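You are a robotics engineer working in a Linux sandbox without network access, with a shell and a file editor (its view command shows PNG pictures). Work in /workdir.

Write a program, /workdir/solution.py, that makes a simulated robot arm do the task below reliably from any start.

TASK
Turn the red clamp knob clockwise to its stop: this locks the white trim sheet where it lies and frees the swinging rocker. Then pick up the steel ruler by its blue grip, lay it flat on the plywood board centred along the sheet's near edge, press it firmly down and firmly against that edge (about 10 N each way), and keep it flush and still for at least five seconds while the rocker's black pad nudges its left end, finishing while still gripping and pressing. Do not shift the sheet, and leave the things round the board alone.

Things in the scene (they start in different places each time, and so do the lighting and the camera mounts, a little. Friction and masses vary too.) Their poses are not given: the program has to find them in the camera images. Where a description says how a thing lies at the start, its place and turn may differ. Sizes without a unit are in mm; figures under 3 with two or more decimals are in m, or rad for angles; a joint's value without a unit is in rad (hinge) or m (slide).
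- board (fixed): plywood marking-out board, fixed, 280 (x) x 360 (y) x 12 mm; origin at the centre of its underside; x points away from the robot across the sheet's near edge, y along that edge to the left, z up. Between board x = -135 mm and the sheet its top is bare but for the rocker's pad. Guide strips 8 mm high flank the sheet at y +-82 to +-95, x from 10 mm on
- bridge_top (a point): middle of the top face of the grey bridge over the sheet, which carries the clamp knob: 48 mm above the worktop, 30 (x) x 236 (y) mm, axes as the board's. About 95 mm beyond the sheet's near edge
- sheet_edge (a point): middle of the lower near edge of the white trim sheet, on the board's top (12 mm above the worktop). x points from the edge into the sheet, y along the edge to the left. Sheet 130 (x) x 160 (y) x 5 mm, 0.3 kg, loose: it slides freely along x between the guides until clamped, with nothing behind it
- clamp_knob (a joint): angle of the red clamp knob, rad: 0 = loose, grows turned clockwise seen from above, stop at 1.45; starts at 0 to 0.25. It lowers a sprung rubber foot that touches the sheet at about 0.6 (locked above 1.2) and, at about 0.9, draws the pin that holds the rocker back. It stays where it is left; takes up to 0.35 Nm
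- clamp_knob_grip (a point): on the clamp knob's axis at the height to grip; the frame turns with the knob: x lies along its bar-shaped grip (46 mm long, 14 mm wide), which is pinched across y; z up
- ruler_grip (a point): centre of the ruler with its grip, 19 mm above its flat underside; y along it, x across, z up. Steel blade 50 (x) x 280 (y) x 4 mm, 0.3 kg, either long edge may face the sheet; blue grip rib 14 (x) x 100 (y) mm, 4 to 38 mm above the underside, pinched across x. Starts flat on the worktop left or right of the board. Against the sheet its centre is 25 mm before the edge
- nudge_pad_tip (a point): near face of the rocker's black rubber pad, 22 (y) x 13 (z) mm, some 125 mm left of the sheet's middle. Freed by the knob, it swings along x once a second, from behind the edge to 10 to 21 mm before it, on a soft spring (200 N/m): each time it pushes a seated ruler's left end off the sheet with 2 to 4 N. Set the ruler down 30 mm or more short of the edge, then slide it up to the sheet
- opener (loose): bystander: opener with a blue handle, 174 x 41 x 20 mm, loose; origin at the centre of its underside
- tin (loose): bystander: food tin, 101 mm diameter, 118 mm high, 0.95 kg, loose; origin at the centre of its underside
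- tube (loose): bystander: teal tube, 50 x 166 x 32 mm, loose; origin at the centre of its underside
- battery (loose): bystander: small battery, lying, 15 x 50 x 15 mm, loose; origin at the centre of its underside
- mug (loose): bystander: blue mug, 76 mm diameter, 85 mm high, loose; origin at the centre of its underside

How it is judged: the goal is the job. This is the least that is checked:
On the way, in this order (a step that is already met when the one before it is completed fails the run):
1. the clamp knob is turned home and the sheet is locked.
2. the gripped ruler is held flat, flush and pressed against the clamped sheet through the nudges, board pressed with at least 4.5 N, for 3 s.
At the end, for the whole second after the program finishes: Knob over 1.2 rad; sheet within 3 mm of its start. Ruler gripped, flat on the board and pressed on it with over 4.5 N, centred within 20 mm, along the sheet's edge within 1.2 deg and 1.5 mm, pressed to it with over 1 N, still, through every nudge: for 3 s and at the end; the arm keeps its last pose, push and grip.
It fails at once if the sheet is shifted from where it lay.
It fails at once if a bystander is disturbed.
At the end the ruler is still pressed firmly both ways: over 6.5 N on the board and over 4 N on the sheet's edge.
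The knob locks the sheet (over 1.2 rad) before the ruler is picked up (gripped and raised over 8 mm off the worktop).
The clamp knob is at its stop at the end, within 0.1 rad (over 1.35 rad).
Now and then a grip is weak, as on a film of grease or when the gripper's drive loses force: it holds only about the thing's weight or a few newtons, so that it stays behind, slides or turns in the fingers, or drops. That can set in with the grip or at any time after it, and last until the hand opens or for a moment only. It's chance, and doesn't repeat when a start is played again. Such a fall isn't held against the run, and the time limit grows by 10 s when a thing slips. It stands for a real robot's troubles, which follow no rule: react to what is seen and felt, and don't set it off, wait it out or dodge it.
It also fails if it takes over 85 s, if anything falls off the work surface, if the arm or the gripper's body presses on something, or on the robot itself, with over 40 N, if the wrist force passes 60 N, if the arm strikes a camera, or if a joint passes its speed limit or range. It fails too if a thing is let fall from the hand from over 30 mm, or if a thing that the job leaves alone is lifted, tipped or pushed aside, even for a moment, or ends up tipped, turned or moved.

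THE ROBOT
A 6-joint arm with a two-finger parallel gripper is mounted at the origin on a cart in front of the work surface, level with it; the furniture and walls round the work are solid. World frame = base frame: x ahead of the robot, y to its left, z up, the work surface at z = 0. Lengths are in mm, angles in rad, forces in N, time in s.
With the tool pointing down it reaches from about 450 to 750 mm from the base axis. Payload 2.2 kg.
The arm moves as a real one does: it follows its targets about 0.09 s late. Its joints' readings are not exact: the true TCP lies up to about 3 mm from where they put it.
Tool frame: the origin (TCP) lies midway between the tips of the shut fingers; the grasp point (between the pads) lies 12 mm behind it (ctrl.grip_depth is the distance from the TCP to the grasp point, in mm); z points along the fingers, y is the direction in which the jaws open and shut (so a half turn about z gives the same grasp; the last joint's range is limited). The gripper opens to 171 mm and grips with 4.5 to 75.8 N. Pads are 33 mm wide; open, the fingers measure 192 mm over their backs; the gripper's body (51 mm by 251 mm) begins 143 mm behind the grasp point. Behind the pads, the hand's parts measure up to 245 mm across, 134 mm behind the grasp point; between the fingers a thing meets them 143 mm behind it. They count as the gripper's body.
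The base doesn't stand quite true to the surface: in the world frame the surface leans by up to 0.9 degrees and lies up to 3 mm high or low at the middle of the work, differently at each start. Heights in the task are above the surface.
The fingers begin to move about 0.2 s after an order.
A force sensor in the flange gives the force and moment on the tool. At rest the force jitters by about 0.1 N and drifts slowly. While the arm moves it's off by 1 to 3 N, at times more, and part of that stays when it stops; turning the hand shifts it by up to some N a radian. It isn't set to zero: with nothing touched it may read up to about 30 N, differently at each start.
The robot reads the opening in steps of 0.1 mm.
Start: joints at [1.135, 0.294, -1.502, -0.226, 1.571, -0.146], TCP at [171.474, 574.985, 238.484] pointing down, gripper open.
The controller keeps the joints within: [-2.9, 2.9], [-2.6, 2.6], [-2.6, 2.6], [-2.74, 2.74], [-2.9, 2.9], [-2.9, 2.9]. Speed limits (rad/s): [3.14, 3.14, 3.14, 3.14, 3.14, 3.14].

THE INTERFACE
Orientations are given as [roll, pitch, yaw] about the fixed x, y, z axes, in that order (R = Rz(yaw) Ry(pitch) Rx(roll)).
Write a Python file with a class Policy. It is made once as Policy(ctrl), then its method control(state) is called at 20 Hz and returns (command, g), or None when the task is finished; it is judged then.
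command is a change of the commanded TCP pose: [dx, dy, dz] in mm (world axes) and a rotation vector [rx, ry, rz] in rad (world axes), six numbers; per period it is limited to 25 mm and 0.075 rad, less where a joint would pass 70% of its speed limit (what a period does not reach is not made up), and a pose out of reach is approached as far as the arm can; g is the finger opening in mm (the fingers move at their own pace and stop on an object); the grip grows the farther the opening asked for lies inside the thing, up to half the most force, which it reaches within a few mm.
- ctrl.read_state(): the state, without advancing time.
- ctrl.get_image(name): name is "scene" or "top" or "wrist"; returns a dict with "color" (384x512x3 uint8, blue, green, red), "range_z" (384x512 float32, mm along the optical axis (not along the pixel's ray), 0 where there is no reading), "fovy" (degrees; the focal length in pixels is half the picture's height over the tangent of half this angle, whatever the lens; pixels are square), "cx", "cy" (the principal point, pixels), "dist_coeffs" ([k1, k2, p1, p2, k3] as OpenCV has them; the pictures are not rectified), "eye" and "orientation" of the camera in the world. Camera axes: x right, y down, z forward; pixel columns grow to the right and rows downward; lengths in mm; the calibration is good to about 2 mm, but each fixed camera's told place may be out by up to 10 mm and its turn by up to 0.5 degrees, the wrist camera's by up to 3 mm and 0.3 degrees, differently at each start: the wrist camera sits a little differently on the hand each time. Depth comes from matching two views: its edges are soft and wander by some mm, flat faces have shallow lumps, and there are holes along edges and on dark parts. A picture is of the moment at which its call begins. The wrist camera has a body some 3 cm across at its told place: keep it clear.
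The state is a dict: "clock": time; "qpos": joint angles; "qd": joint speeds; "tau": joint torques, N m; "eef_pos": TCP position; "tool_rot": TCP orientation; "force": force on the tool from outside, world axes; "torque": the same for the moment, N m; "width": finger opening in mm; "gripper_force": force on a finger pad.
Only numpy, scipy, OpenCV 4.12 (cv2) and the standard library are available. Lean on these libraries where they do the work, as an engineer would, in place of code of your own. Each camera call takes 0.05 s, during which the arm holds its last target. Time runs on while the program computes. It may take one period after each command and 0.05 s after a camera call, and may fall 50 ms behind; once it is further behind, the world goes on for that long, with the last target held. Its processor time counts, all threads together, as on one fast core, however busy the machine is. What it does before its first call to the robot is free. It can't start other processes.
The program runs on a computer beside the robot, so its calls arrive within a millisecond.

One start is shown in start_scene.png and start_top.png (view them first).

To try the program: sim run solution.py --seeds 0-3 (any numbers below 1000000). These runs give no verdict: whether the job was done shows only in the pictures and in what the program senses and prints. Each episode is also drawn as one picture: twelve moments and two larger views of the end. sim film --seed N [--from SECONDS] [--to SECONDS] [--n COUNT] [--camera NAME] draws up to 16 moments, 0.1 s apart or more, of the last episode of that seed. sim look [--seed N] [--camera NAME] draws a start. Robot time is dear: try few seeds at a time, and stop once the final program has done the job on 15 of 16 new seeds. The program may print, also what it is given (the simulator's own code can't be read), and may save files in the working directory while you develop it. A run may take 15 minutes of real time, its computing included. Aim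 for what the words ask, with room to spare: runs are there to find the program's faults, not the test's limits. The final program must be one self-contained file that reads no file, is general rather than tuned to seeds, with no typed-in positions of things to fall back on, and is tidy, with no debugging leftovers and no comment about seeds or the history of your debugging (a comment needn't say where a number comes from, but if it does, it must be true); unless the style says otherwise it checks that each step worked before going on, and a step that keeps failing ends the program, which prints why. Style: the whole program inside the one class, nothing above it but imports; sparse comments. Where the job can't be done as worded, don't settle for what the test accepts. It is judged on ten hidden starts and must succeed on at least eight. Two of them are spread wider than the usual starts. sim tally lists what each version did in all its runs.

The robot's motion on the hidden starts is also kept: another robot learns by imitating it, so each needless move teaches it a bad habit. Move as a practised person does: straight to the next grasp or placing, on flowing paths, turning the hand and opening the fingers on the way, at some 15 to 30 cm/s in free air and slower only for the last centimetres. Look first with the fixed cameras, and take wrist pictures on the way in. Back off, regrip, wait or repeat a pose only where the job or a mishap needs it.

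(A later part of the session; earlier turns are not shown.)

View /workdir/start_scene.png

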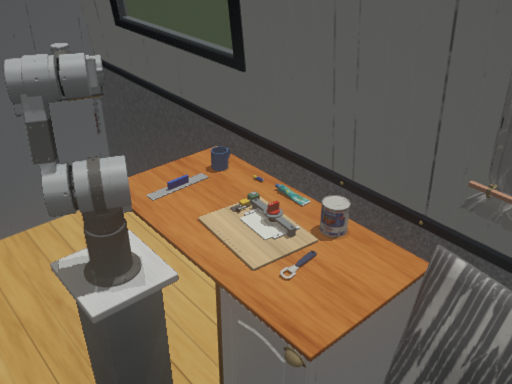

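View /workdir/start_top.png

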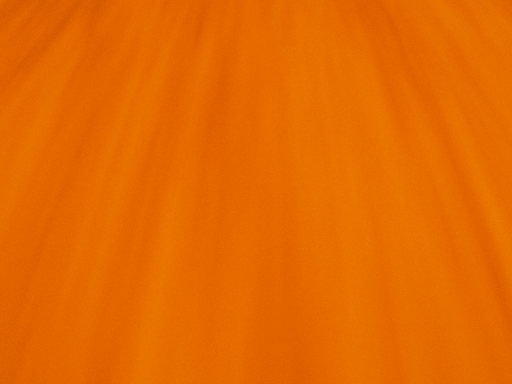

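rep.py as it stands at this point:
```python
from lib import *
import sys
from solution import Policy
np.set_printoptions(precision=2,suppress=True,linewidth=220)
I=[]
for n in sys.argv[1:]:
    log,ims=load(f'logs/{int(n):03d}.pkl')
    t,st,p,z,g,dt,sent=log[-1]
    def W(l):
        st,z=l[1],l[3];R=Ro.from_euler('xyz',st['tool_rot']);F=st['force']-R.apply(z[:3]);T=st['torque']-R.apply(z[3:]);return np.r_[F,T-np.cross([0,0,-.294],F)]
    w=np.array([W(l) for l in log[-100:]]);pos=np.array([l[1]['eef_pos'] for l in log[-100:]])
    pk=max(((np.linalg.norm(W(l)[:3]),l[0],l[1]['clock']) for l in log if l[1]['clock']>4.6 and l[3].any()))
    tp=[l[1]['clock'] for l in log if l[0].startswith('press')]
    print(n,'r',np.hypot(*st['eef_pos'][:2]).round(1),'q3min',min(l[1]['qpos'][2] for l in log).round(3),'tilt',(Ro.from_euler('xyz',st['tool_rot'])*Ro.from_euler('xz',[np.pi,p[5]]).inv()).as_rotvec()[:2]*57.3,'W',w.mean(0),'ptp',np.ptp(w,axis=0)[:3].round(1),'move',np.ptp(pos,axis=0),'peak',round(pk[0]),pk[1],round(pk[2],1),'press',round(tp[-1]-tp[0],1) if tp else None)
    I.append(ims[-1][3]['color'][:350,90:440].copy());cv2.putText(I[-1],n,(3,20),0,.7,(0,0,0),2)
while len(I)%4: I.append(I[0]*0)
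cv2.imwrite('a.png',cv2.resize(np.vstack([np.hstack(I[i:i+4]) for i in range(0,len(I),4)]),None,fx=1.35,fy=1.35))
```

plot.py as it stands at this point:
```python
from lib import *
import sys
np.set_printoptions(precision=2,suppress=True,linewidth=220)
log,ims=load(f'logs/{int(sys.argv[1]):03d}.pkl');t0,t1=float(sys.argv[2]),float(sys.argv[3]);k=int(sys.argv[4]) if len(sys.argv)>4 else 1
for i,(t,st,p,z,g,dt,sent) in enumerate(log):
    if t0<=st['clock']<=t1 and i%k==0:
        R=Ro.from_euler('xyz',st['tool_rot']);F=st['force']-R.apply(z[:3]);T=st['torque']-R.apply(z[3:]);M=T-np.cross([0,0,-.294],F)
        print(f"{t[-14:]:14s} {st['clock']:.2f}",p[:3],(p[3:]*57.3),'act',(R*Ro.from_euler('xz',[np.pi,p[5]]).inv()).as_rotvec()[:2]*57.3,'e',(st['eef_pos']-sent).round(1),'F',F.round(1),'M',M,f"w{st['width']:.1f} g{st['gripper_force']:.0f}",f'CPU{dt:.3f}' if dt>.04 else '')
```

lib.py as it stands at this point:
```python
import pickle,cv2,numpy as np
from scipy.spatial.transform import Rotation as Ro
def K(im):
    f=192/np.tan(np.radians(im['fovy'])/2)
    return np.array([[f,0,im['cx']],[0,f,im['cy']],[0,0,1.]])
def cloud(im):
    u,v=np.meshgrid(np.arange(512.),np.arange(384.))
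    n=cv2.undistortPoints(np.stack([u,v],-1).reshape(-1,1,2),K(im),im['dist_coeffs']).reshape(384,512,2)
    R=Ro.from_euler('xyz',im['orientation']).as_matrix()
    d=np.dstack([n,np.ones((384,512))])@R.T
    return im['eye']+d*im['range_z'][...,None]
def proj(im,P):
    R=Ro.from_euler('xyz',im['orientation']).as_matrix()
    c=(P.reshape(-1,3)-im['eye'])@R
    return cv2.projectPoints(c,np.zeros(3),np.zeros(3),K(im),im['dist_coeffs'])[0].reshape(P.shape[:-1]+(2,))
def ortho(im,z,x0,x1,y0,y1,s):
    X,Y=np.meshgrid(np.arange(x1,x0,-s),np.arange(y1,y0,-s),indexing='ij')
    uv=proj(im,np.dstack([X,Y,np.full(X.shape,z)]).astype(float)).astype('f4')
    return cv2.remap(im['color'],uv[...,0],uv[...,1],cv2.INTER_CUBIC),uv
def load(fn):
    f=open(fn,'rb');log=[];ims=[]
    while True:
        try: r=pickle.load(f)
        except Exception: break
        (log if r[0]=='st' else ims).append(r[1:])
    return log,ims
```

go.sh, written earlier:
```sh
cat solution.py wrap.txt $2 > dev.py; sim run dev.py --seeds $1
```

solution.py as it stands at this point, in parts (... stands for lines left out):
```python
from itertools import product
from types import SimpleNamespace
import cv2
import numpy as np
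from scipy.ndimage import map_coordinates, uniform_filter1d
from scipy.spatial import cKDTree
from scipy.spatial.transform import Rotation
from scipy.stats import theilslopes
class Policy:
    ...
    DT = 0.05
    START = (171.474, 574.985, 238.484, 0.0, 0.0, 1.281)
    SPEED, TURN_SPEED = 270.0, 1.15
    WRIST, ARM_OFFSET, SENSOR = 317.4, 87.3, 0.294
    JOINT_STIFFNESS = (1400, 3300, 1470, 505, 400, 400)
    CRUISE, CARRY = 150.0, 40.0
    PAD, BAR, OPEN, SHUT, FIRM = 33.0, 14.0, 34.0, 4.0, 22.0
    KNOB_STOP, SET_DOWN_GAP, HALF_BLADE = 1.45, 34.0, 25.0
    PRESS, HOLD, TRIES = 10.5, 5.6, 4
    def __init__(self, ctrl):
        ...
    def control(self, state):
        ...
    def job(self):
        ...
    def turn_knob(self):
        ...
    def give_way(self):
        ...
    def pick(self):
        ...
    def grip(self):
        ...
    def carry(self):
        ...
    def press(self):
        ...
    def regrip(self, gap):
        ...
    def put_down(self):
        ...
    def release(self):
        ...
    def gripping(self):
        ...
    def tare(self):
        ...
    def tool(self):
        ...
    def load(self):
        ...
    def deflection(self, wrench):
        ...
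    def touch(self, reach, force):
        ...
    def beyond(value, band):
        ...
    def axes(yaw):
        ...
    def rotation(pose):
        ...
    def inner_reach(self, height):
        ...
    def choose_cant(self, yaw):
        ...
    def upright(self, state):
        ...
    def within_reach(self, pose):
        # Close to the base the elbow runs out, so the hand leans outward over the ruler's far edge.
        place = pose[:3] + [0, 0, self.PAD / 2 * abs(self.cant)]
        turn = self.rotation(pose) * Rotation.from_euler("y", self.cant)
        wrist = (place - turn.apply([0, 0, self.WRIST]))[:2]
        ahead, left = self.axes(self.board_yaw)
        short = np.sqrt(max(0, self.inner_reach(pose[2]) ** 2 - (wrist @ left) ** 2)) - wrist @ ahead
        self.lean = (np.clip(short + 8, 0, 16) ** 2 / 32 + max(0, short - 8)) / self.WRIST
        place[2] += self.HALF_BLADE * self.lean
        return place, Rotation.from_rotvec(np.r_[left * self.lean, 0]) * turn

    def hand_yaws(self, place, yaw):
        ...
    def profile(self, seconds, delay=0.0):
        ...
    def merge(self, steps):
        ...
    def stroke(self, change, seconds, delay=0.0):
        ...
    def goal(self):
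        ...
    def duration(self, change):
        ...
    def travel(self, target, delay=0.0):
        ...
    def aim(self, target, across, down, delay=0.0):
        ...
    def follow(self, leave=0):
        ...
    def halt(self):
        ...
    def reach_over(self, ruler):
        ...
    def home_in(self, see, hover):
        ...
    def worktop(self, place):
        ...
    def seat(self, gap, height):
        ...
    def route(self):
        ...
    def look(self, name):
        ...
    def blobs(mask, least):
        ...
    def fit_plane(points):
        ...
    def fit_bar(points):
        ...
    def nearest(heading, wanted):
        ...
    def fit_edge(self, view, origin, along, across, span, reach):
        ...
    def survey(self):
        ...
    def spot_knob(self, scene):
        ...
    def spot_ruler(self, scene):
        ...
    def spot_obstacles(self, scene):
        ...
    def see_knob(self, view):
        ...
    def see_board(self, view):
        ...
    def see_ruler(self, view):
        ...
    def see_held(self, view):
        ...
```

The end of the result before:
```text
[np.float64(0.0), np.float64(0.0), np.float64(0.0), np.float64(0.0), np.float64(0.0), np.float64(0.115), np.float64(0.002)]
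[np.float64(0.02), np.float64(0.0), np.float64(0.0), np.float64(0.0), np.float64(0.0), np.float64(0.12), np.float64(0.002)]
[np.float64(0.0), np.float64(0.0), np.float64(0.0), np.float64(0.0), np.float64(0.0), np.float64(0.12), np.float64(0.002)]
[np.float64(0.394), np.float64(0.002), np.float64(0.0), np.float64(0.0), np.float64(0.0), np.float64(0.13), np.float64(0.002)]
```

```bash
cd /workdir; python3 - <<'E'
s=open('solution.py').read()
a="        short = np.sqrt(max(0, self.inner_reach(pose[2]) ** 2 - (wrist @ left) ** 2)) - wrist @ ahead\n"
assert a in s
s=s.replace(a,"        radius = np.linalg.norm(wrist)\n        short = (self.inner_reach(pose[2]) - radius) / max(0.5, wrist @ ahead / radius)\n")
open('solution.py','w').write(s)
E
bash go.sh 100-107 | tee out.txt | grep -vE "board True|knob \[|ruler \[|drawn|held True"; python3 rep.py $(grep " log " out.txt | awk '{print $2}')
```

View /workdir/a.png

```text
seed 100: ran (25.74 s, 0.39 s of it while the program computed)
  peaks (forces smoothed over 0.04 s; joint_speed as a share of its limit): {'wrist_N': 23.15, 'joint_speed': 0.37}
  printed:
    log 9179
    route 50 [33.53, 376.51, 0.0, 0.0, -0.0, 0.87] 40
    Holding with 11.0 N on the board and 10.5 N on the edge
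    final offset [-0.24  0.84  0.06] rot [ 0.03 -0.    0.06] cant 0.0 lean 0.0
seed 101: ran (24.57 s, 0.33 s of it while the program computed)
  peaks (forces smoothed over 0.04 s; joint_speed as a share of its limit): {'wrist_N': 23.97, 'joint_speed': 0.37}
  printed:
    log 69
    route 40 [-81.15, 398.04, 0.0, 0.0, 0.0, -0.6] 40
    Holding with 10.6 N on the board and 10.2 N on the edge
    final offset [ 0.04 -0.68  0.15] rot [-0.2 -0.   0. ] cant 0.0 lean 0.0
seed 102: ran (25.85 s, 0.45 s of it while the program computed)
  peaks (forces smoothed over 0.04 s; joint_speed as a share of its limit): {'wrist_N': 23.96, 'joint_speed': 0.41}
  printed:
    log 7216
    route 59 [-143.91, -385.89, 0.0, -0.0, -0.0, -1.12] 40
    Holding with 11.0 N on the board and 10.1 N on the edge
    final offset [-0.03 -0.41  0.06] rot [-0.03  0.    0.05] cant 0.0 lean 0.0
seed 103: ran (28.85 s, 0.3 s of it while the program computed)
  peaks (forces smoothed over 0.04 s; joint_speed as a share of its limit): {'wrist_N': 17.85, 'joint_speed': 0.54}
  printed:
    log 2944
    The grip is weak; closing again
    route 61 [-62.22, -607.62, 0.0, -0.0, -0.0, 1.87] 40
    Holding with 10.0 N on the board and 10.7 N on the edge
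    final offset [-0.3  -1.19  0.01] rot [-0.31 -0.02  0.09] cant 0.0 lean 0.0
seed 104: ran (26.05 s)
  peaks (forces smoothed over 0.04 s; joint_speed as a share of its limit): {'wrist_N': 23.04, 'joint_speed': 0.46}
  printed:
    log 4197
    route 44 [26.25, 454.92, 0.0, -0.0, -0.0, -1.51] 40
    Holding with 11.1 N on the board and 10.3 N on the edge
    final offset [ 0.29 -0.83  0.05] rot [-0.09  0.01 -0.02] cant 0.0 lean 0.0
seed 105: ran (25.71 s, 0.06 s of it while the program computed)
  peaks (forces smoothed over 0.04 s; joint_speed as a share of its limit): {'wrist_N': 22.41, 'joint_speed': 0.37}
  printed:
    log 8350
    8.36 ruler None
    route 49 [-46.03, -323.32, 0.0, 0.0, 0.0, -0.12] 40
    Holding with 11.0 N on the board and 10.0 N on the edge
    final offset [-0.   -0.64 -0.3 ] rot [-0.16  0.   -0.06] cant 0.0 lean 0.0
seed 106: ran (25.7 s, 0.1 s of it while the program computed)
  peaks (forces smoothed over 0.04 s; joint_speed as a share of its limit): {'wrist_N': 23.07, 'joint_speed': 0.48}
  printed:
    log 3347
    route 46 [30.98, 291.27, 0.0, 0.0, -0.0, 1.08] 40
    Holding with 11.1 N on the board and 10.4 N on the edge
    final offset [-0.6  -0.41  0.35] rot [-0.15  0.01  0.  ] cant 0.0 lean 0.0
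seed 107: ran (25.04 s, 0.14 s of it while the program computed)
  peaks (forces smoothed over 0.04 s; joint_speed as a share of its limit): {'wrist_N': 20.61, 'joint_speed': 0.37}
  printed:
    log 173
    route 39 [39.81, 395.43, 0.0, 0.01, -0.0, 0.59] 40
    Holding with 11.2 N on the board and 10.5 N on the edge
    final offset [-0.39 -0.57 -0.11] rot [-0.18 -0.01  0.  ] cant 0.0 lean 0.0
8 run
9179 r 508.9 q3min -2.372 tilt [-0.09  0.38] W [-13.66   1.25  11.14   0.04  -0.26  -0.16] ptp [0.9 0.7 0.6] move [0.1  0.09 0.1 ] peak 25 press 18.0 press 8.5
69 r 425.8 q3min -2.592 tilt [-0.7  -0.96] W [-13.3    0.94  10.37   0.11  -0.19  -0.06] ptp [1.4 0.7 1.1] move [0.11 0.1  0.07] peak 26 press 17.0 press 8.4
7216 r 433.0 q3min -2.58 tilt [0.25 0.03] W [-12.85   1.33  11.03   0.42  -0.4    0.22] ptp [0.7 0.8 0.6] move [0.12 0.08 0.08] peak 26 press 18.1 press 8.4
2944 r 504.2 q3min -2.491 tilt [-0.71 -0.59] W [-13.42  -0.37   9.91   0.14  -0.17   0.16] ptp [0.8 0.7 0.7] move [0.08 0.1  0.09] peak 20 press 21.6 press 8.6
4197 r 477.3 q3min -2.417 tilt [0.19 0.36] W [-13.7    2.28  11.18   0.26  -0.36   0.14] ptp [0.7 0.8 0.8] move [0.09 0.1  0.09] peak 26 press 18.4 press 8.7
8350 r 423.7 q3min -2.59 tilt [-0.26  0.23] W [-13.37   1.1   11.09   0.31  -0.24  -0.21] ptp [0.7 0.6 0.8] move [0.13 0.09 0.09] peak 26 press 18.0 press 8.4
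3347 r 502.0 q3min -2.336 tilt [ 0.31 -0.35] W [-14.19   1.32  11.03   0.34  -0.36  -0.04] ptp [0.7 0.8 1.1] move [0.09 0.1  0.1 ] peak 26 press 17.9 press 8.3
173 r 481.5 q3min -2.406 tilt [-0.62 -0.07] W [-13.61   0.01  11.25   0.39   0.17  -0.08] ptp [0.7 1.  0.9] move [0.09 0.08 0.09] peak 23 press 17.4 press 8.4
```

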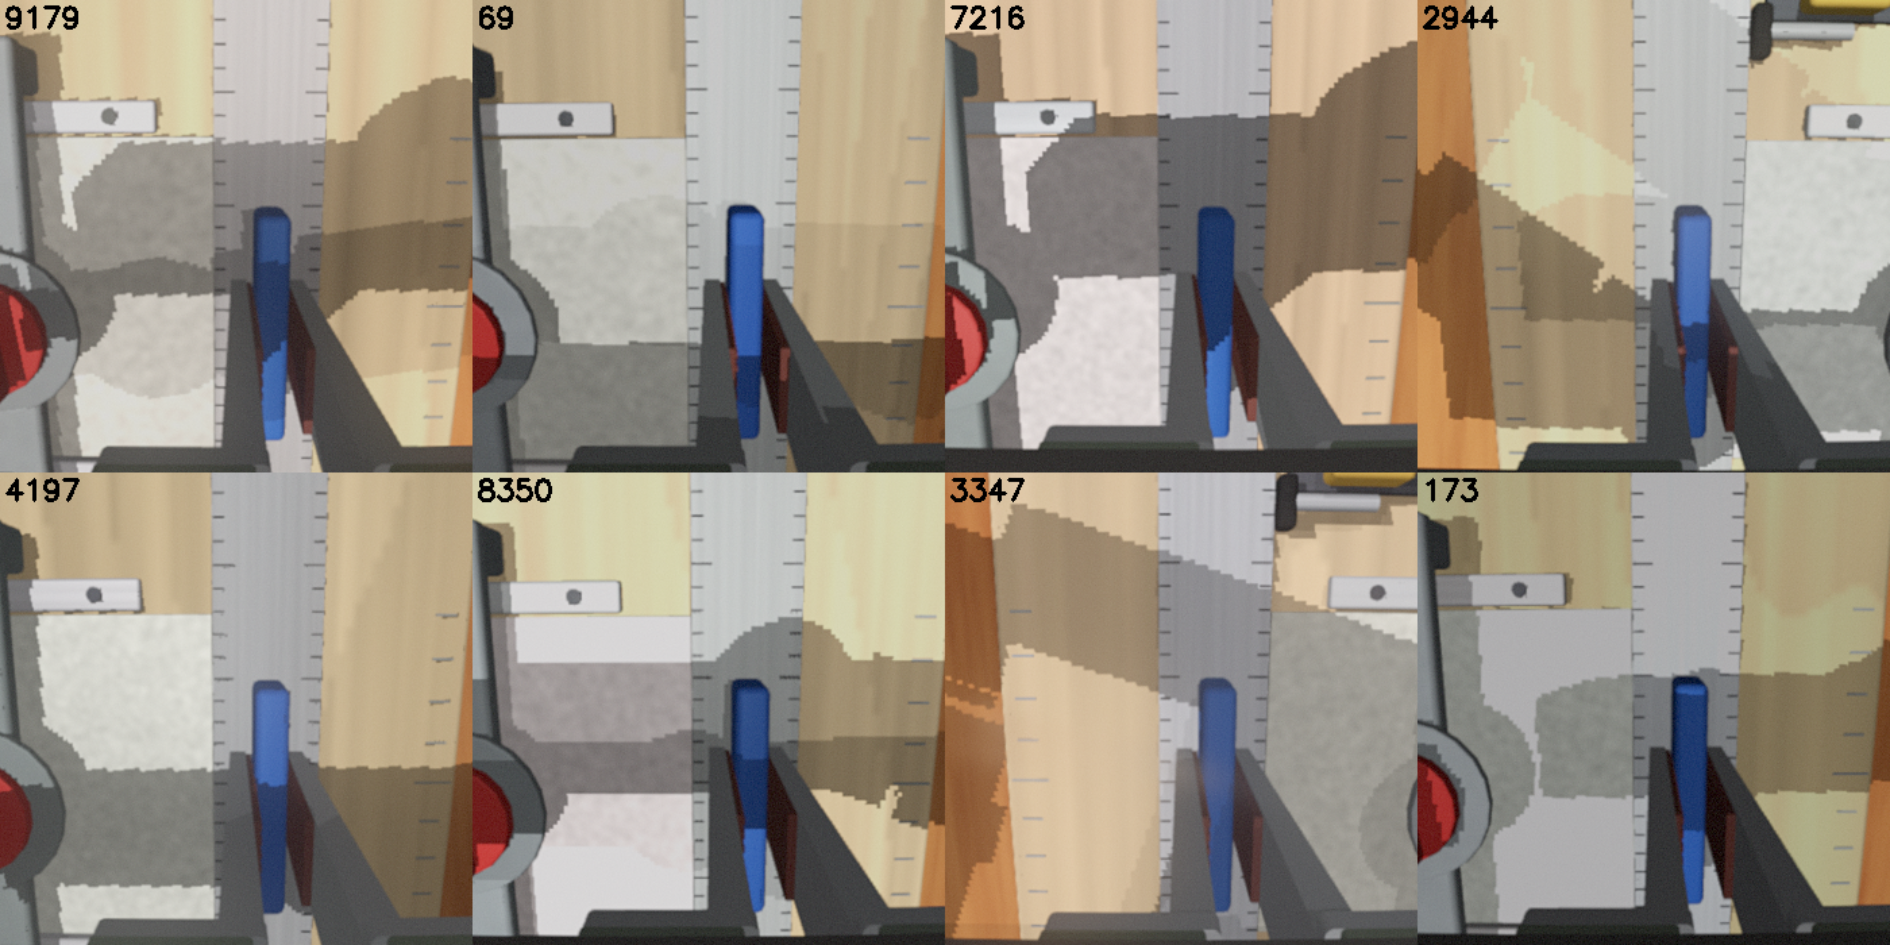

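```bash
cd /workdir; python3 plot.py 2944 11.6 15.2 2 | cut -c1-190; echo; python3 plot.py 4197 17.5 19.6 1 | cut -c7-190;  for n in 9179 7216 4197; do python3 plot.py $n 0 40 | grep CPU | awk '{printf "%s %s %s; ",$1,$2,$NF}'; echo; done
cat > sp.py <<'E'
from lib import *
import sys
img=np.full((260*len(sys.argv[1:]),1500,3),255,'u1')
for k,n in enumerate(sys.argv[1:]):
    log,_=load(f'logs/{int(n):03d}.pkl');t=np.array([l[1]['clock'] for l in log]);p=np.array([l[1]['eef_pos'] for l in log]);y=np.unwrap([l[1]['tool_rot'][2] for l in log])
    v=np.linalg.norm(np.diff(p,axis=0),axis=1)/np.diff(t)
    for g in (0,150,300): cv2.line(img,(0,260*k+250-int(g*.7)),(1500,260*k+250-int(g*.7)),(200,200,200))
    for s,c in ((v*.7,(0,0,0)),(p[1:,2]*.7,(255,0,0)),(abs(np.diff(y)/np.diff(t))*100,(0,0,255)),(np.array([l[1]['width'] for l in log[1:]]),(0,160,0))):
        cv2.polylines(img,[np.c_[t[1:]*70,260*k+250-s].astype('i4')],False,c)
cv2.imwrite('b.png',img)
E
python3 sp.py 4197 8350 7216 3347
```

View /workdir/b.png

```text
pick/touch     11.60 [506.18 448.77   7.59] [  0.04  -0.4  -10.09] act [ 0.07 -0.47] e [0.4 0.2 1.6] F [-0.4 -0.3 -0.1] M [ 0.07 -0.09 -0.01] w34.0 g0 
pick/touch     11.70 [506.18 448.77   7.09] [  0.04  -0.4  -10.09] act [ 0.09 -0.5 ] e [0.6 0.4 1.8] F [-0.   0.1  0.6] M [-0.03 -0.01  0.01] w34.0 g0 
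pick/touch     11.80 [506.18 448.77   6.59] [  0.04  -0.4  -10.09] act [ 0.06 -0.45] e [0.3 0.2 1.3] F [-0.1  0.1  0.6] M [-0.03 -0.03  0.  ] w34.0 g0 
pick/touch     11.90 [506.18 448.77   6.09] [  0.04  -0.4  -10.09] act [ 0.05 -0.43] e [0.2 0.1 1. ] F [-0.1 -0.4  0.6] M [ 0.11 -0.03 -0.01] w34.0 g0 
pick/touch     12.00 [506.18 448.77   5.59] [  0.04  -0.4  -10.09] act [ 0.05 -0.43] e [0.2 0.1 0.9] F [ 0.3 -0.6  0.2] M [0.18 0.07 0.02] w34.0 g0 
pick/touch     12.10 [506.18 448.77   5.09] [  0.04  -0.4  -10.09] act [ 0.05 -0.42] e [0.2 0.1 0.9] F [ 0.3 -0.2  0.2] M [0.06 0.07 0.  ] w34.0 g0 
pick/touch     12.20 [506.18 448.77   4.59] [  0.04  -0.4  -10.09] act [ 0.05 -0.42] e [0.1 0.1 0.8] F [0.  0.  0.5] M [-0.02  0.01 -0.  ] w34.0 g0 
pick/touch     12.30 [506.18 448.77   4.09] [  0.04  -0.4  -10.09] act [ 0.05 -0.42] e [0.2 0.1 0.8] F [-0.1 -0.   0.2] M [-0.01 -0.03  0.01] w34.0 g0 
pick/touch     12.40 [506.18 448.77   3.59] [  0.04  -0.4  -10.09] act [ 0.05 -0.42] e [0.1 0.1 0.8] F [0.  0.  0.5] M [-0.    0.01  0.  ] w34.0 g0 
pick/grip      12.50 [506.18 448.77   3.59] [  0.04  -0.4  -10.09] act [ 0.06 -0.44] e [0.3 0.2 0.5] F [-1.2 -0.6  3.1] M [ 0.   -0.11  0.02] w34.0 g1 
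pick/grip      12.60 [506.18 448.77   3.59] [  0.04  -0.4  -10.09] act [ 0.08 -0.46] e [0.4 0.3 0.5] F [-0.7 -0.5  2.8] M [ 0.03 -0.    0.01] w34.0 g1 
pick/grip      12.70 [506.18 448.77   3.59] [  0.04  -0.4  -10.09] act [ 0.08 -0.47] e [0.4 0.3 0.5] F [-1.  -0.7  2.9] M [ 0.1  -0.09  0.02] w34.0 g1 
pick/grip      12.80 [506.18 448.77   3.57] [  0.04  -0.4  -10.09] act [ 0.12 -0.45] e [0.3 0.6 0.5] F [0.1 0.3 2. ] M [ 0.09 -0.04  0.01] w26.1 g1 
pick/grip      12.90 [506.18 448.77   3.56] [  0.04  -0.4  -10.09] act [ 0.14 -0.44] e [0.3 0.6 0.5] F [0.3 1.7 1.8] M [-0.17  0.    0.05] w14.0 g0 
pick/grip      13.00 [506.18 448.77   3.54] [  0.04  -0.4  -10.09] act [ 0.12 -0.45] e [0.3 0.5 0.5] F [0.7 0.7 2.2] M [0.01 0.1  0.03] w13.9 g22 
pick/grip      13.10 [506.18 448.77   3.54] [  0.04  -0.4  -10.09] act [ 0.12 -0.45] e [0.3 0.5 0.5] F [0.1 0.4 3.1] M [ 0.04 -0.03  0.03] w13.9 g21 
pick/grip      13.20 [506.18 448.77   3.54] [  0.04  -0.4  -10.09] act [ 0.11 -0.45] e [0.3 0.5 0.5] F [0.3 0.7 3.1] M [-0.02 -0.02  0.02] w13.9 g21 
pick/grip      13.30 [506.18 448.77   3.55] [  0.04  -0.4  -10.09] act [ 0.11 -0.45] e [0.3 0.5 0.5] F [0.5 0.3 3.4] M [ 0.16 -0.02  0.02] w13.9 g21 
pick/grip      13.40 [506.18 448.77   3.56] [  0.04  -0.4  -10.09] act [ 0.12 -0.45] e [0.3 0.5 0.5] F [0.7 0.9 3.6] M [ 0.02 -0.05  0.03] w13.9 g21 
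k/grip/release 13.50 [506.18 448.77   3.56] [  0.04  -0.4  -10.09] act [ 0.11 -0.44] e [0.3 0.5 0.5] F [0.9 1.2 4.1] M [ 0.01 -0.06  0.04] w13.9 g21 
k/grip/release 13.60 [506.18 448.77   3.56] [  0.04  -0.4  -10.09] act [ 0.11 -0.44] e [0.3 0.5 0.5] F [1.  1.1 4.2] M [ 0.05 -0.06  0.03] w13.9 g21 
k/grip/release 13.70 [506.18 448.77   3.56] [  0.04  -0.4  -10.09] act [ 0.11 -0.44] e [0.3 0.5 0.5] F [1.3 1.2 4.8] M [0.03 0.   0.03] w13.9 g21 
k/grip/release 13.80 [506.18 448.77   3.56] [  0.04  -0.4  -10.09] act [ 0.01 -0.48] e [ 0.7 -0.3  0.5] F [-0.3 -2.7  8.8] M [ 0.26 -0.02 -0.  ] w21.8 g5 
pick/grip      13.90 [506.18 448.77   3.61] [  0.04  -0.4  -10.09] act [ 0.   -0.49] e [ 0.6 -0.2  0.5] F [-0.4 -2.8  8.6] M [ 0.35 -0.07 -0.01] w31.8 g4 
pick/grip      14.00 [506.18 448.77   3.7 ] [  0.04  -0.4  -10.09] act [ 0.01 -0.48] e [ 0.6 -0.3  0.4] F [-1.2 -2.6  9.3] M [ 0.26 -0.11  0.  ] w33.8 g5 
pick/grip      14.10 [506.18 448.77   3.8 ] [  0.04  -0.4  -10.09] act [ 0.   -0.48] e [ 0.6 -0.3  0.3] F [-1.  -2.7  9.3] M [ 0.27 -0.09  0.01] w33.9 g4 
pick/grip      14.20 [506.18 448.77   3.84] [  0.04  -0.4  -10.09] act [ 0.16 -0.39] e [-0.2  0.9  0.3] F [-0.1  2.   6.1] M [-0.1  -0.13  0.01] w26.1 g4 
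pick/grip      14.30 [506.18 448.77   3.89] [  0.04  -0.4  -10.09] act [ 0.16 -0.39] e [-0.1  0.9  0.1] F [-0.1  1.9  6.1] M [-0.13 -0.08  0.02] w14.2 g5 
carry/follow   14.40 [506.18 448.77   4.03] [  0.04  -0.4  -10.09] act [ 0.14 -0.4 ] e [-0.   0.7  0.1] F [0.4 1.2 7. ] M [-0.11 -0.02  0.  ] w13.9 g41 CPU0.072
carry/follow   14.50 [506.18 448.77   7.45] [  0.04  -0.4  -10.09] act [ 0.13 -0.4 ] e [-0.   0.7 -3.3] F [0.8 1.4 6.3] M [-0.  -0.1  0. ] w13.9 g42 
carry/follow   14.60 [506.18 448.77  17.23] [  0.04  -0.4  -10.09] act [-0.02 -0.19] e [ -1.2  -0.4 -13.1] F [2.1 1.1 1.7] M [0.07 0.17 0.  ] w13.9 g40 
carry          14.70 [506.16 448.69  30.2 ] [  0.04  -0.4  -10.07] act [-0.49  0.42] e [ -5.3  -3.2 -23.4] F [-0.3 -0.9 -6.6] M [0.19 0.07 0.01] w13.9 g38 
carry          14.80 [505.61 446.26  39.99] [ 0.04 -0.4  -9.4 ] act [-0.24  0.05] e [ -2.6   0.6 -17.6] F [ 0.2 -0.2 -4.4] M [0.06 0.05 0.01] w13.9 g38 
carry          14.90 [503.69 437.86  43.4 ] [ 0.04 -0.4  -7.08] act [ 0.22 -0.58] e [ 2.7 10.8 -3.9] F [ 0.5  1.3 -1.9] M [-0.18  0.1  -0.  ] w13.9 g38 
carry          15.05 [500.08 422.07  43.51] [ 0.04 -0.4  -2.72] act [ 0.1  -0.55] e [ 4.6 16.3  2.2] F [ 1.7 -0.7 -3.5] M [ 0.09  0.39 -0.03] w13.9 g38 
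carry          15.15 [495.1  400.3   43.51] [ 0.04 -0.4   3.29] act [ 0.1  -0.34] e [ 5.2 27.9  0.2] F [-0.2  3.1 -2.9] M [-0.48 -0.04  0.01] w13.9 g38 

         17.50 [471.43 -64.94  16.4 ] [  0.32   0.52 -97.43] act [0.23 0.34] e [ 0.1 -0.9  0.8] F [-2.4 -0.  10.4] M [0.19 0.06 0.  ] w13.9 g38 
         17.55 [471.56 -64.96  16.41] [  0.32   0.52 -97.43] act [0.23 0.34] e [ 0.3 -0.9  0.8] F [-2.7  0.1 10.8] M [ 0.16 -0.02  0.01] w13.9 g38 
         17.60 [471.7  -64.98  16.42] [  0.32   0.52 -97.43] act [0.23 0.34] e [ 0.4 -1.   0.8] F [-2.9  0.3 10.8] M [ 0.1  -0.08  0.  ] w13.9 g38 
         17.65 [471.81 -64.99  16.41] [  0.32   0.52 -97.43] act [0.23 0.35] e [ 0.3 -0.9  0.8] F [-2.8  0.2 10.4] M [ 0.14 -0.06  0.01] w13.9 g38 
         17.70 [471.94 -65.01  16.41] [  0.32   0.52 -97.43] act [0.23 0.35] e [ 0.4 -1.   0.8] F [-2.7 -0.  10.6] M [ 0.18 -0.05  0.01] w13.9 g38 
         17.75 [472.06 -65.02  16.4 ] [  0.32   0.52 -97.43] act [0.23 0.35] e [ 0.3 -0.9  0.8] F [-3.  -0.  10.3] M [ 0.18 -0.14  0.01] w13.9 g38 
         17.80 [472.17 -65.03  16.39] [  0.32   0.53 -97.43] act [0.23 0.35] e [ 0.4 -0.9  0.8] F [-3.1  0.  10.1] M [ 0.17 -0.19 -0.  ] w13.9 g38 
         17.85 [472.35 -65.07  16.44] [  0.32   0.52 -97.43] act [0.23 0.36] e [ 0.3 -0.9  0.8] F [-4.4  0.9 12. ] M [ 0.02 -0.12  0.02] w13.9 g38 
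         17.90 [472.61 -65.13  16.56] [  0.31   0.5  -97.43] act [0.23 0.37] e [ 0.  -0.9  0.6] F [-6.2  0.7 14.2] M [ 0.16 -0.27  0.06] w13.9 g38 
         17.95 [473.2  -65.28  16.99] [  0.29   0.41 -97.43] act [0.22 0.37] e [-0.5 -0.7  0.2] F [-7.   0.5 14.9] M [ 0.29 -0.28  0.12] w13.9 g38 
         18.00 [473.73 -65.42  17.39] [  0.27   0.34 -97.43] act [0.21 0.38] e [-1.  -0.6 -0.2] F [-9.4  1.3 17.1] M [ 0.22 -0.41  0.13] w13.9 g39 
         18.05 [474.21 -65.55  17.77] [  0.25   0.27 -97.43] act [0.21 0.39] e [-1.5 -0.5 -0.6] F [-10.7   1.1  18. ] M [ 0.37 -0.39  0.13] w13.9 g39 
         18.10 [474.66 -65.68  18.13] [  0.23   0.2  -97.43] act [0.21 0.4 ] e [-2.  -0.3 -1. ] F [-11.9   1.5  19.1] M [ 0.33 -0.43  0.13] w13.9 g39 
         18.15 [475.08 -65.81  18.49] [  0.21   0.13 -97.43] act [0.2  0.39] e [-2.4 -0.2 -1.3] F [-12.9   1.9  20.1] M [ 0.3  -0.43  0.12] w13.9 g39 
         18.20 [475.47 -65.94  18.83] [  0.19   0.07 -97.43] act [0.2 0.4] e [-2.8 -0.1 -1.6] F [-13.4   2.1  20. ] M [ 0.28 -0.37  0.12] w13.9 g39 
         18.25 [475.8  -66.05  19.13] [  0.18   0.02 -97.43] act [0.2 0.4] e [-3.1  0.  -1.9] F [-14.7   2.3  20.4] M [ 0.34 -0.46  0.12] w13.9 g39 
         18.30 [476.1  -66.16  19.41] [  0.16  -0.03 -97.43] act [0.19 0.39] e [-3.4  0.1 -2.2] F [-15.3   2.6  20.7] M [ 0.28 -0.4   0.13] w13.9 g39 
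         18.35 [476.35 -66.25  19.66] [  0.15  -0.07 -97.43] act [0.19 0.39] e [-3.6  0.2 -2.5] F [-16.    2.5  20.5] M [ 0.35 -0.47  0.13] w13.9 g39 
         18.40 [476.57 -66.35  19.89] [  0.13  -0.11 -97.43] act [0.19 0.38] e [-3.9  0.3 -2.7] F [-16.    2.9  20. ] M [ 0.25 -0.43  0.12] w13.9 g39 
         18.45 [476.77 -66.42  20.08] [  0.12  -0.14 -97.43] act [0.19 0.38] e [-4.1  0.4 -2.9] F [-15.2   2.6  17.9] M [ 0.28 -0.41  0.12] w13.9 g39 
         18.50 [476.95 -66.49  20.25] [  0.11  -0.17 -97.43] act [0.19 0.38] e [-4.3  0.5 -3.1] F [-14.5   2.4  16.4] M [ 0.29 -0.41  0.11] w13.9 g39 
         18.55 [477.1  -66.54  20.39] [  0.1   -0.2  -97.43] act [0.19 0.38] e [-4.4  0.5 -3.2] F [-14.    2.3  14.8] M [ 0.28 -0.41  0.13] w13.9 g39 
         18.60 [477.25 -66.58  20.51] [  0.1   -0.22 -97.43] act [0.19 0.37] e [-4.5  0.5 -3.3] F [-13.4   2.2  13.8] M [ 0.29 -0.31  0.13] w13.9 g39 
         18.65 [477.38 -66.62  20.62] [  0.09  -0.24 -97.43] act [0.19 0.37] e [-4.7  0.6 -3.4] F [-13.2   2.1  13.1] M [ 0.32 -0.29  0.13] w13.9 g39 
         18.70 [477.47 -66.65  20.7 ] [  0.09  -0.26 -97.43] act [0.19 0.37] e [-4.8  0.6 -3.5] F [-13.7   2.2  12.7] M [ 0.28 -0.42  0.13] w13.9 g39 
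         18.75 [477.56 -66.68  20.78] [  0.08  -0.27 -97.43] act [0.19 0.37] e [-4.8  0.7 -3.6] F [-13.6   2.3  12.5] M [ 0.25 -0.35  0.12] w13.9 g39 
         18.80 [477.65 -66.7   20.85] [  0.08  -0.28 -97.43] act [0.19 0.36] e [-4.9  0.7 -3.6] F [-13.4   2.1  12.2] M [ 0.3  -0.3   0.12] w13.9 g39 
         18.85 [477.72 -66.72  20.9 ] [  0.08  -0.29 -97.43] act [0.19 0.36] e [-5.   0.7 -3.7] F [-13.5   2.6  12. ] M [ 0.15 -0.34  0.13] w13.9 g39 
         18.90 [477.78 -66.74  20.95] [  0.07  -0.3  -97.43] act [0.19 0.36] e [-5.   0.7 -3.7] F [-13.6   2.5  11.9] M [ 0.19 -0.37  0.14] w13.9 g39 
         18.95 [477.84 -66.75  21.  ] [  0.07  -0.31 -97.43] act [0.19 0.37] e [-5.1  0.7 -3.8] F [-13.5   2.   11.7] M [ 0.34 -0.31  0.13] w13.9 g39 
         19.00 [477.88 -66.76  21.03] [  0.07  -0.32 -97.43] act [0.19 0.36] e [-5.1  0.7 -3.8] F [-13.7   2.3  11.3] M [ 0.24 -0.35  0.14] w13.9 g39 
         19.05 [477.88 -66.76  21.03] [  0.07  -0.32 -97.43] act [0.19 0.36] e [-5.1  0.7 -3.8] F [-13.6   2.5  11.2] M [ 0.2  -0.32  0.15] w13.9 g39 
         19.10 [477.88 -66.77  21.03] [  0.07  -0.32 -97.43] act [0.19 0.36] e [-5.1  0.7 -3.8] F [-13.9   2.3  11.4] M [ 0.24 -0.4   0.13] w13.9 g39 
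         19.15 [477.88 -66.77  21.03] [  0.07  -0.32 -97.43] act [0.19 0.36] e [-5.2  0.7 -3.8] F [-13.8   2.4  11. ] M [ 0.21 -0.39  0.13] w13.9 g39 
         19.20 [477.88 -66.77  21.03] [  0.07  -0.32 -97.43] act [0.19 0.37] e [-5.2  0.7 -3.8] F [-13.7   2.2  11.3] M [ 0.31 -0.35  0.14] w13.9 g39 
         19.25 [477.88 -66.77  21.03] [  0.07  -0.32 -97.43] act [0.19 0.37] e [-5.2  0.7 -3.9] F [-13.7   2.4  11.2] M [ 0.23 -0.35  0.13] w13.9 g39 
         19.30 [477.88 -66.77  21.03] [  0.07  -0.32 -97.43] act [0.19 0.36] e [-5.2  0.7 -3.8] F [-13.7   2.2  11. ] M [ 0.3  -0.37  0.13] w13.9 g39 
         19.35 [477.88 -66.77  21.03] [  0.07  -0.32 -97.43] act [0.19 0.37] e [-5.2  0.7 -3.8] F [-13.9   2.3  11.3] M [ 0.24 -0.4   0.14] w13.9 g39 
         19.40 [477.88 -66.77  21.03] [  0.07  -0.32 -97.43] act [0.19 0.36] e [-5.2  0.7 -3.8] F [-13.8   2.3  11.2] M [ 0.26 -0.38  0.13] w13.9 g39 
         19.45 [477.88 -66.77  21.03] [  0.07  -0.32 -97.43] act [0.19 0.36] e [-5.1  0.7 -3.8] F [-13.4   2.1  11.1] M [ 0.32 -0.28  0.13] w13.9 g39 
         19.50 [477.88 -66.77  21.03] [  0.07  -0.32 -97.43] act [0.19 0.36] e [-5.1  0.8 -3.8] F [-14.1   2.1  11.2] M [ 0.33 -0.46  0.13] w13.9 g39 
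         19.55 [477.88 -66.77  21.03] [  0.07  -0.32 -97.43] act [0.19 0.37] e [-5.2  0.7 -3.8] F [-13.6   2.4  11.2] M [ 0.24 -0.31  0.14] w13.9 g39 
         19.60 [477.88 -66.77  21.03] [  0.07  -0.32 -97.43] act [0.19 0.36] e [-5.1  0.7 -3.8] F [-13.8   2.1  11.2] M [ 0.31 -0.37  0.13] w13.9 g39 
home_in/follow 0.00 CPU1.030; home_in/follow 2.99 CPU0.131; home_in/follow 3.64 CPU0.073; home_in/follow 9.49 CPU0.044; 
home_in/follow 0.00 CPU1.291; home_in/follow 3.00 CPU0.176; home_in/follow 3.65 CPU0.083; home_in/follow 8.95 CPU0.074; home_in/follow 9.60 CPU0.106; carry 12.20 CPU0.093; y/touch/follow 14.65 CPU0.061; 
home_in/follow 0.00 CPU0.109; home_in/follow 2.85 CPU0.067; home_in/follow 3.50 CPU0.057; home_in/follow 9.10 CPU0.050; home_in/follow 9.75 CPU0.046; carry 12.95 CPU0.046; y/touch/follow 14.65 CPU0.077;
```

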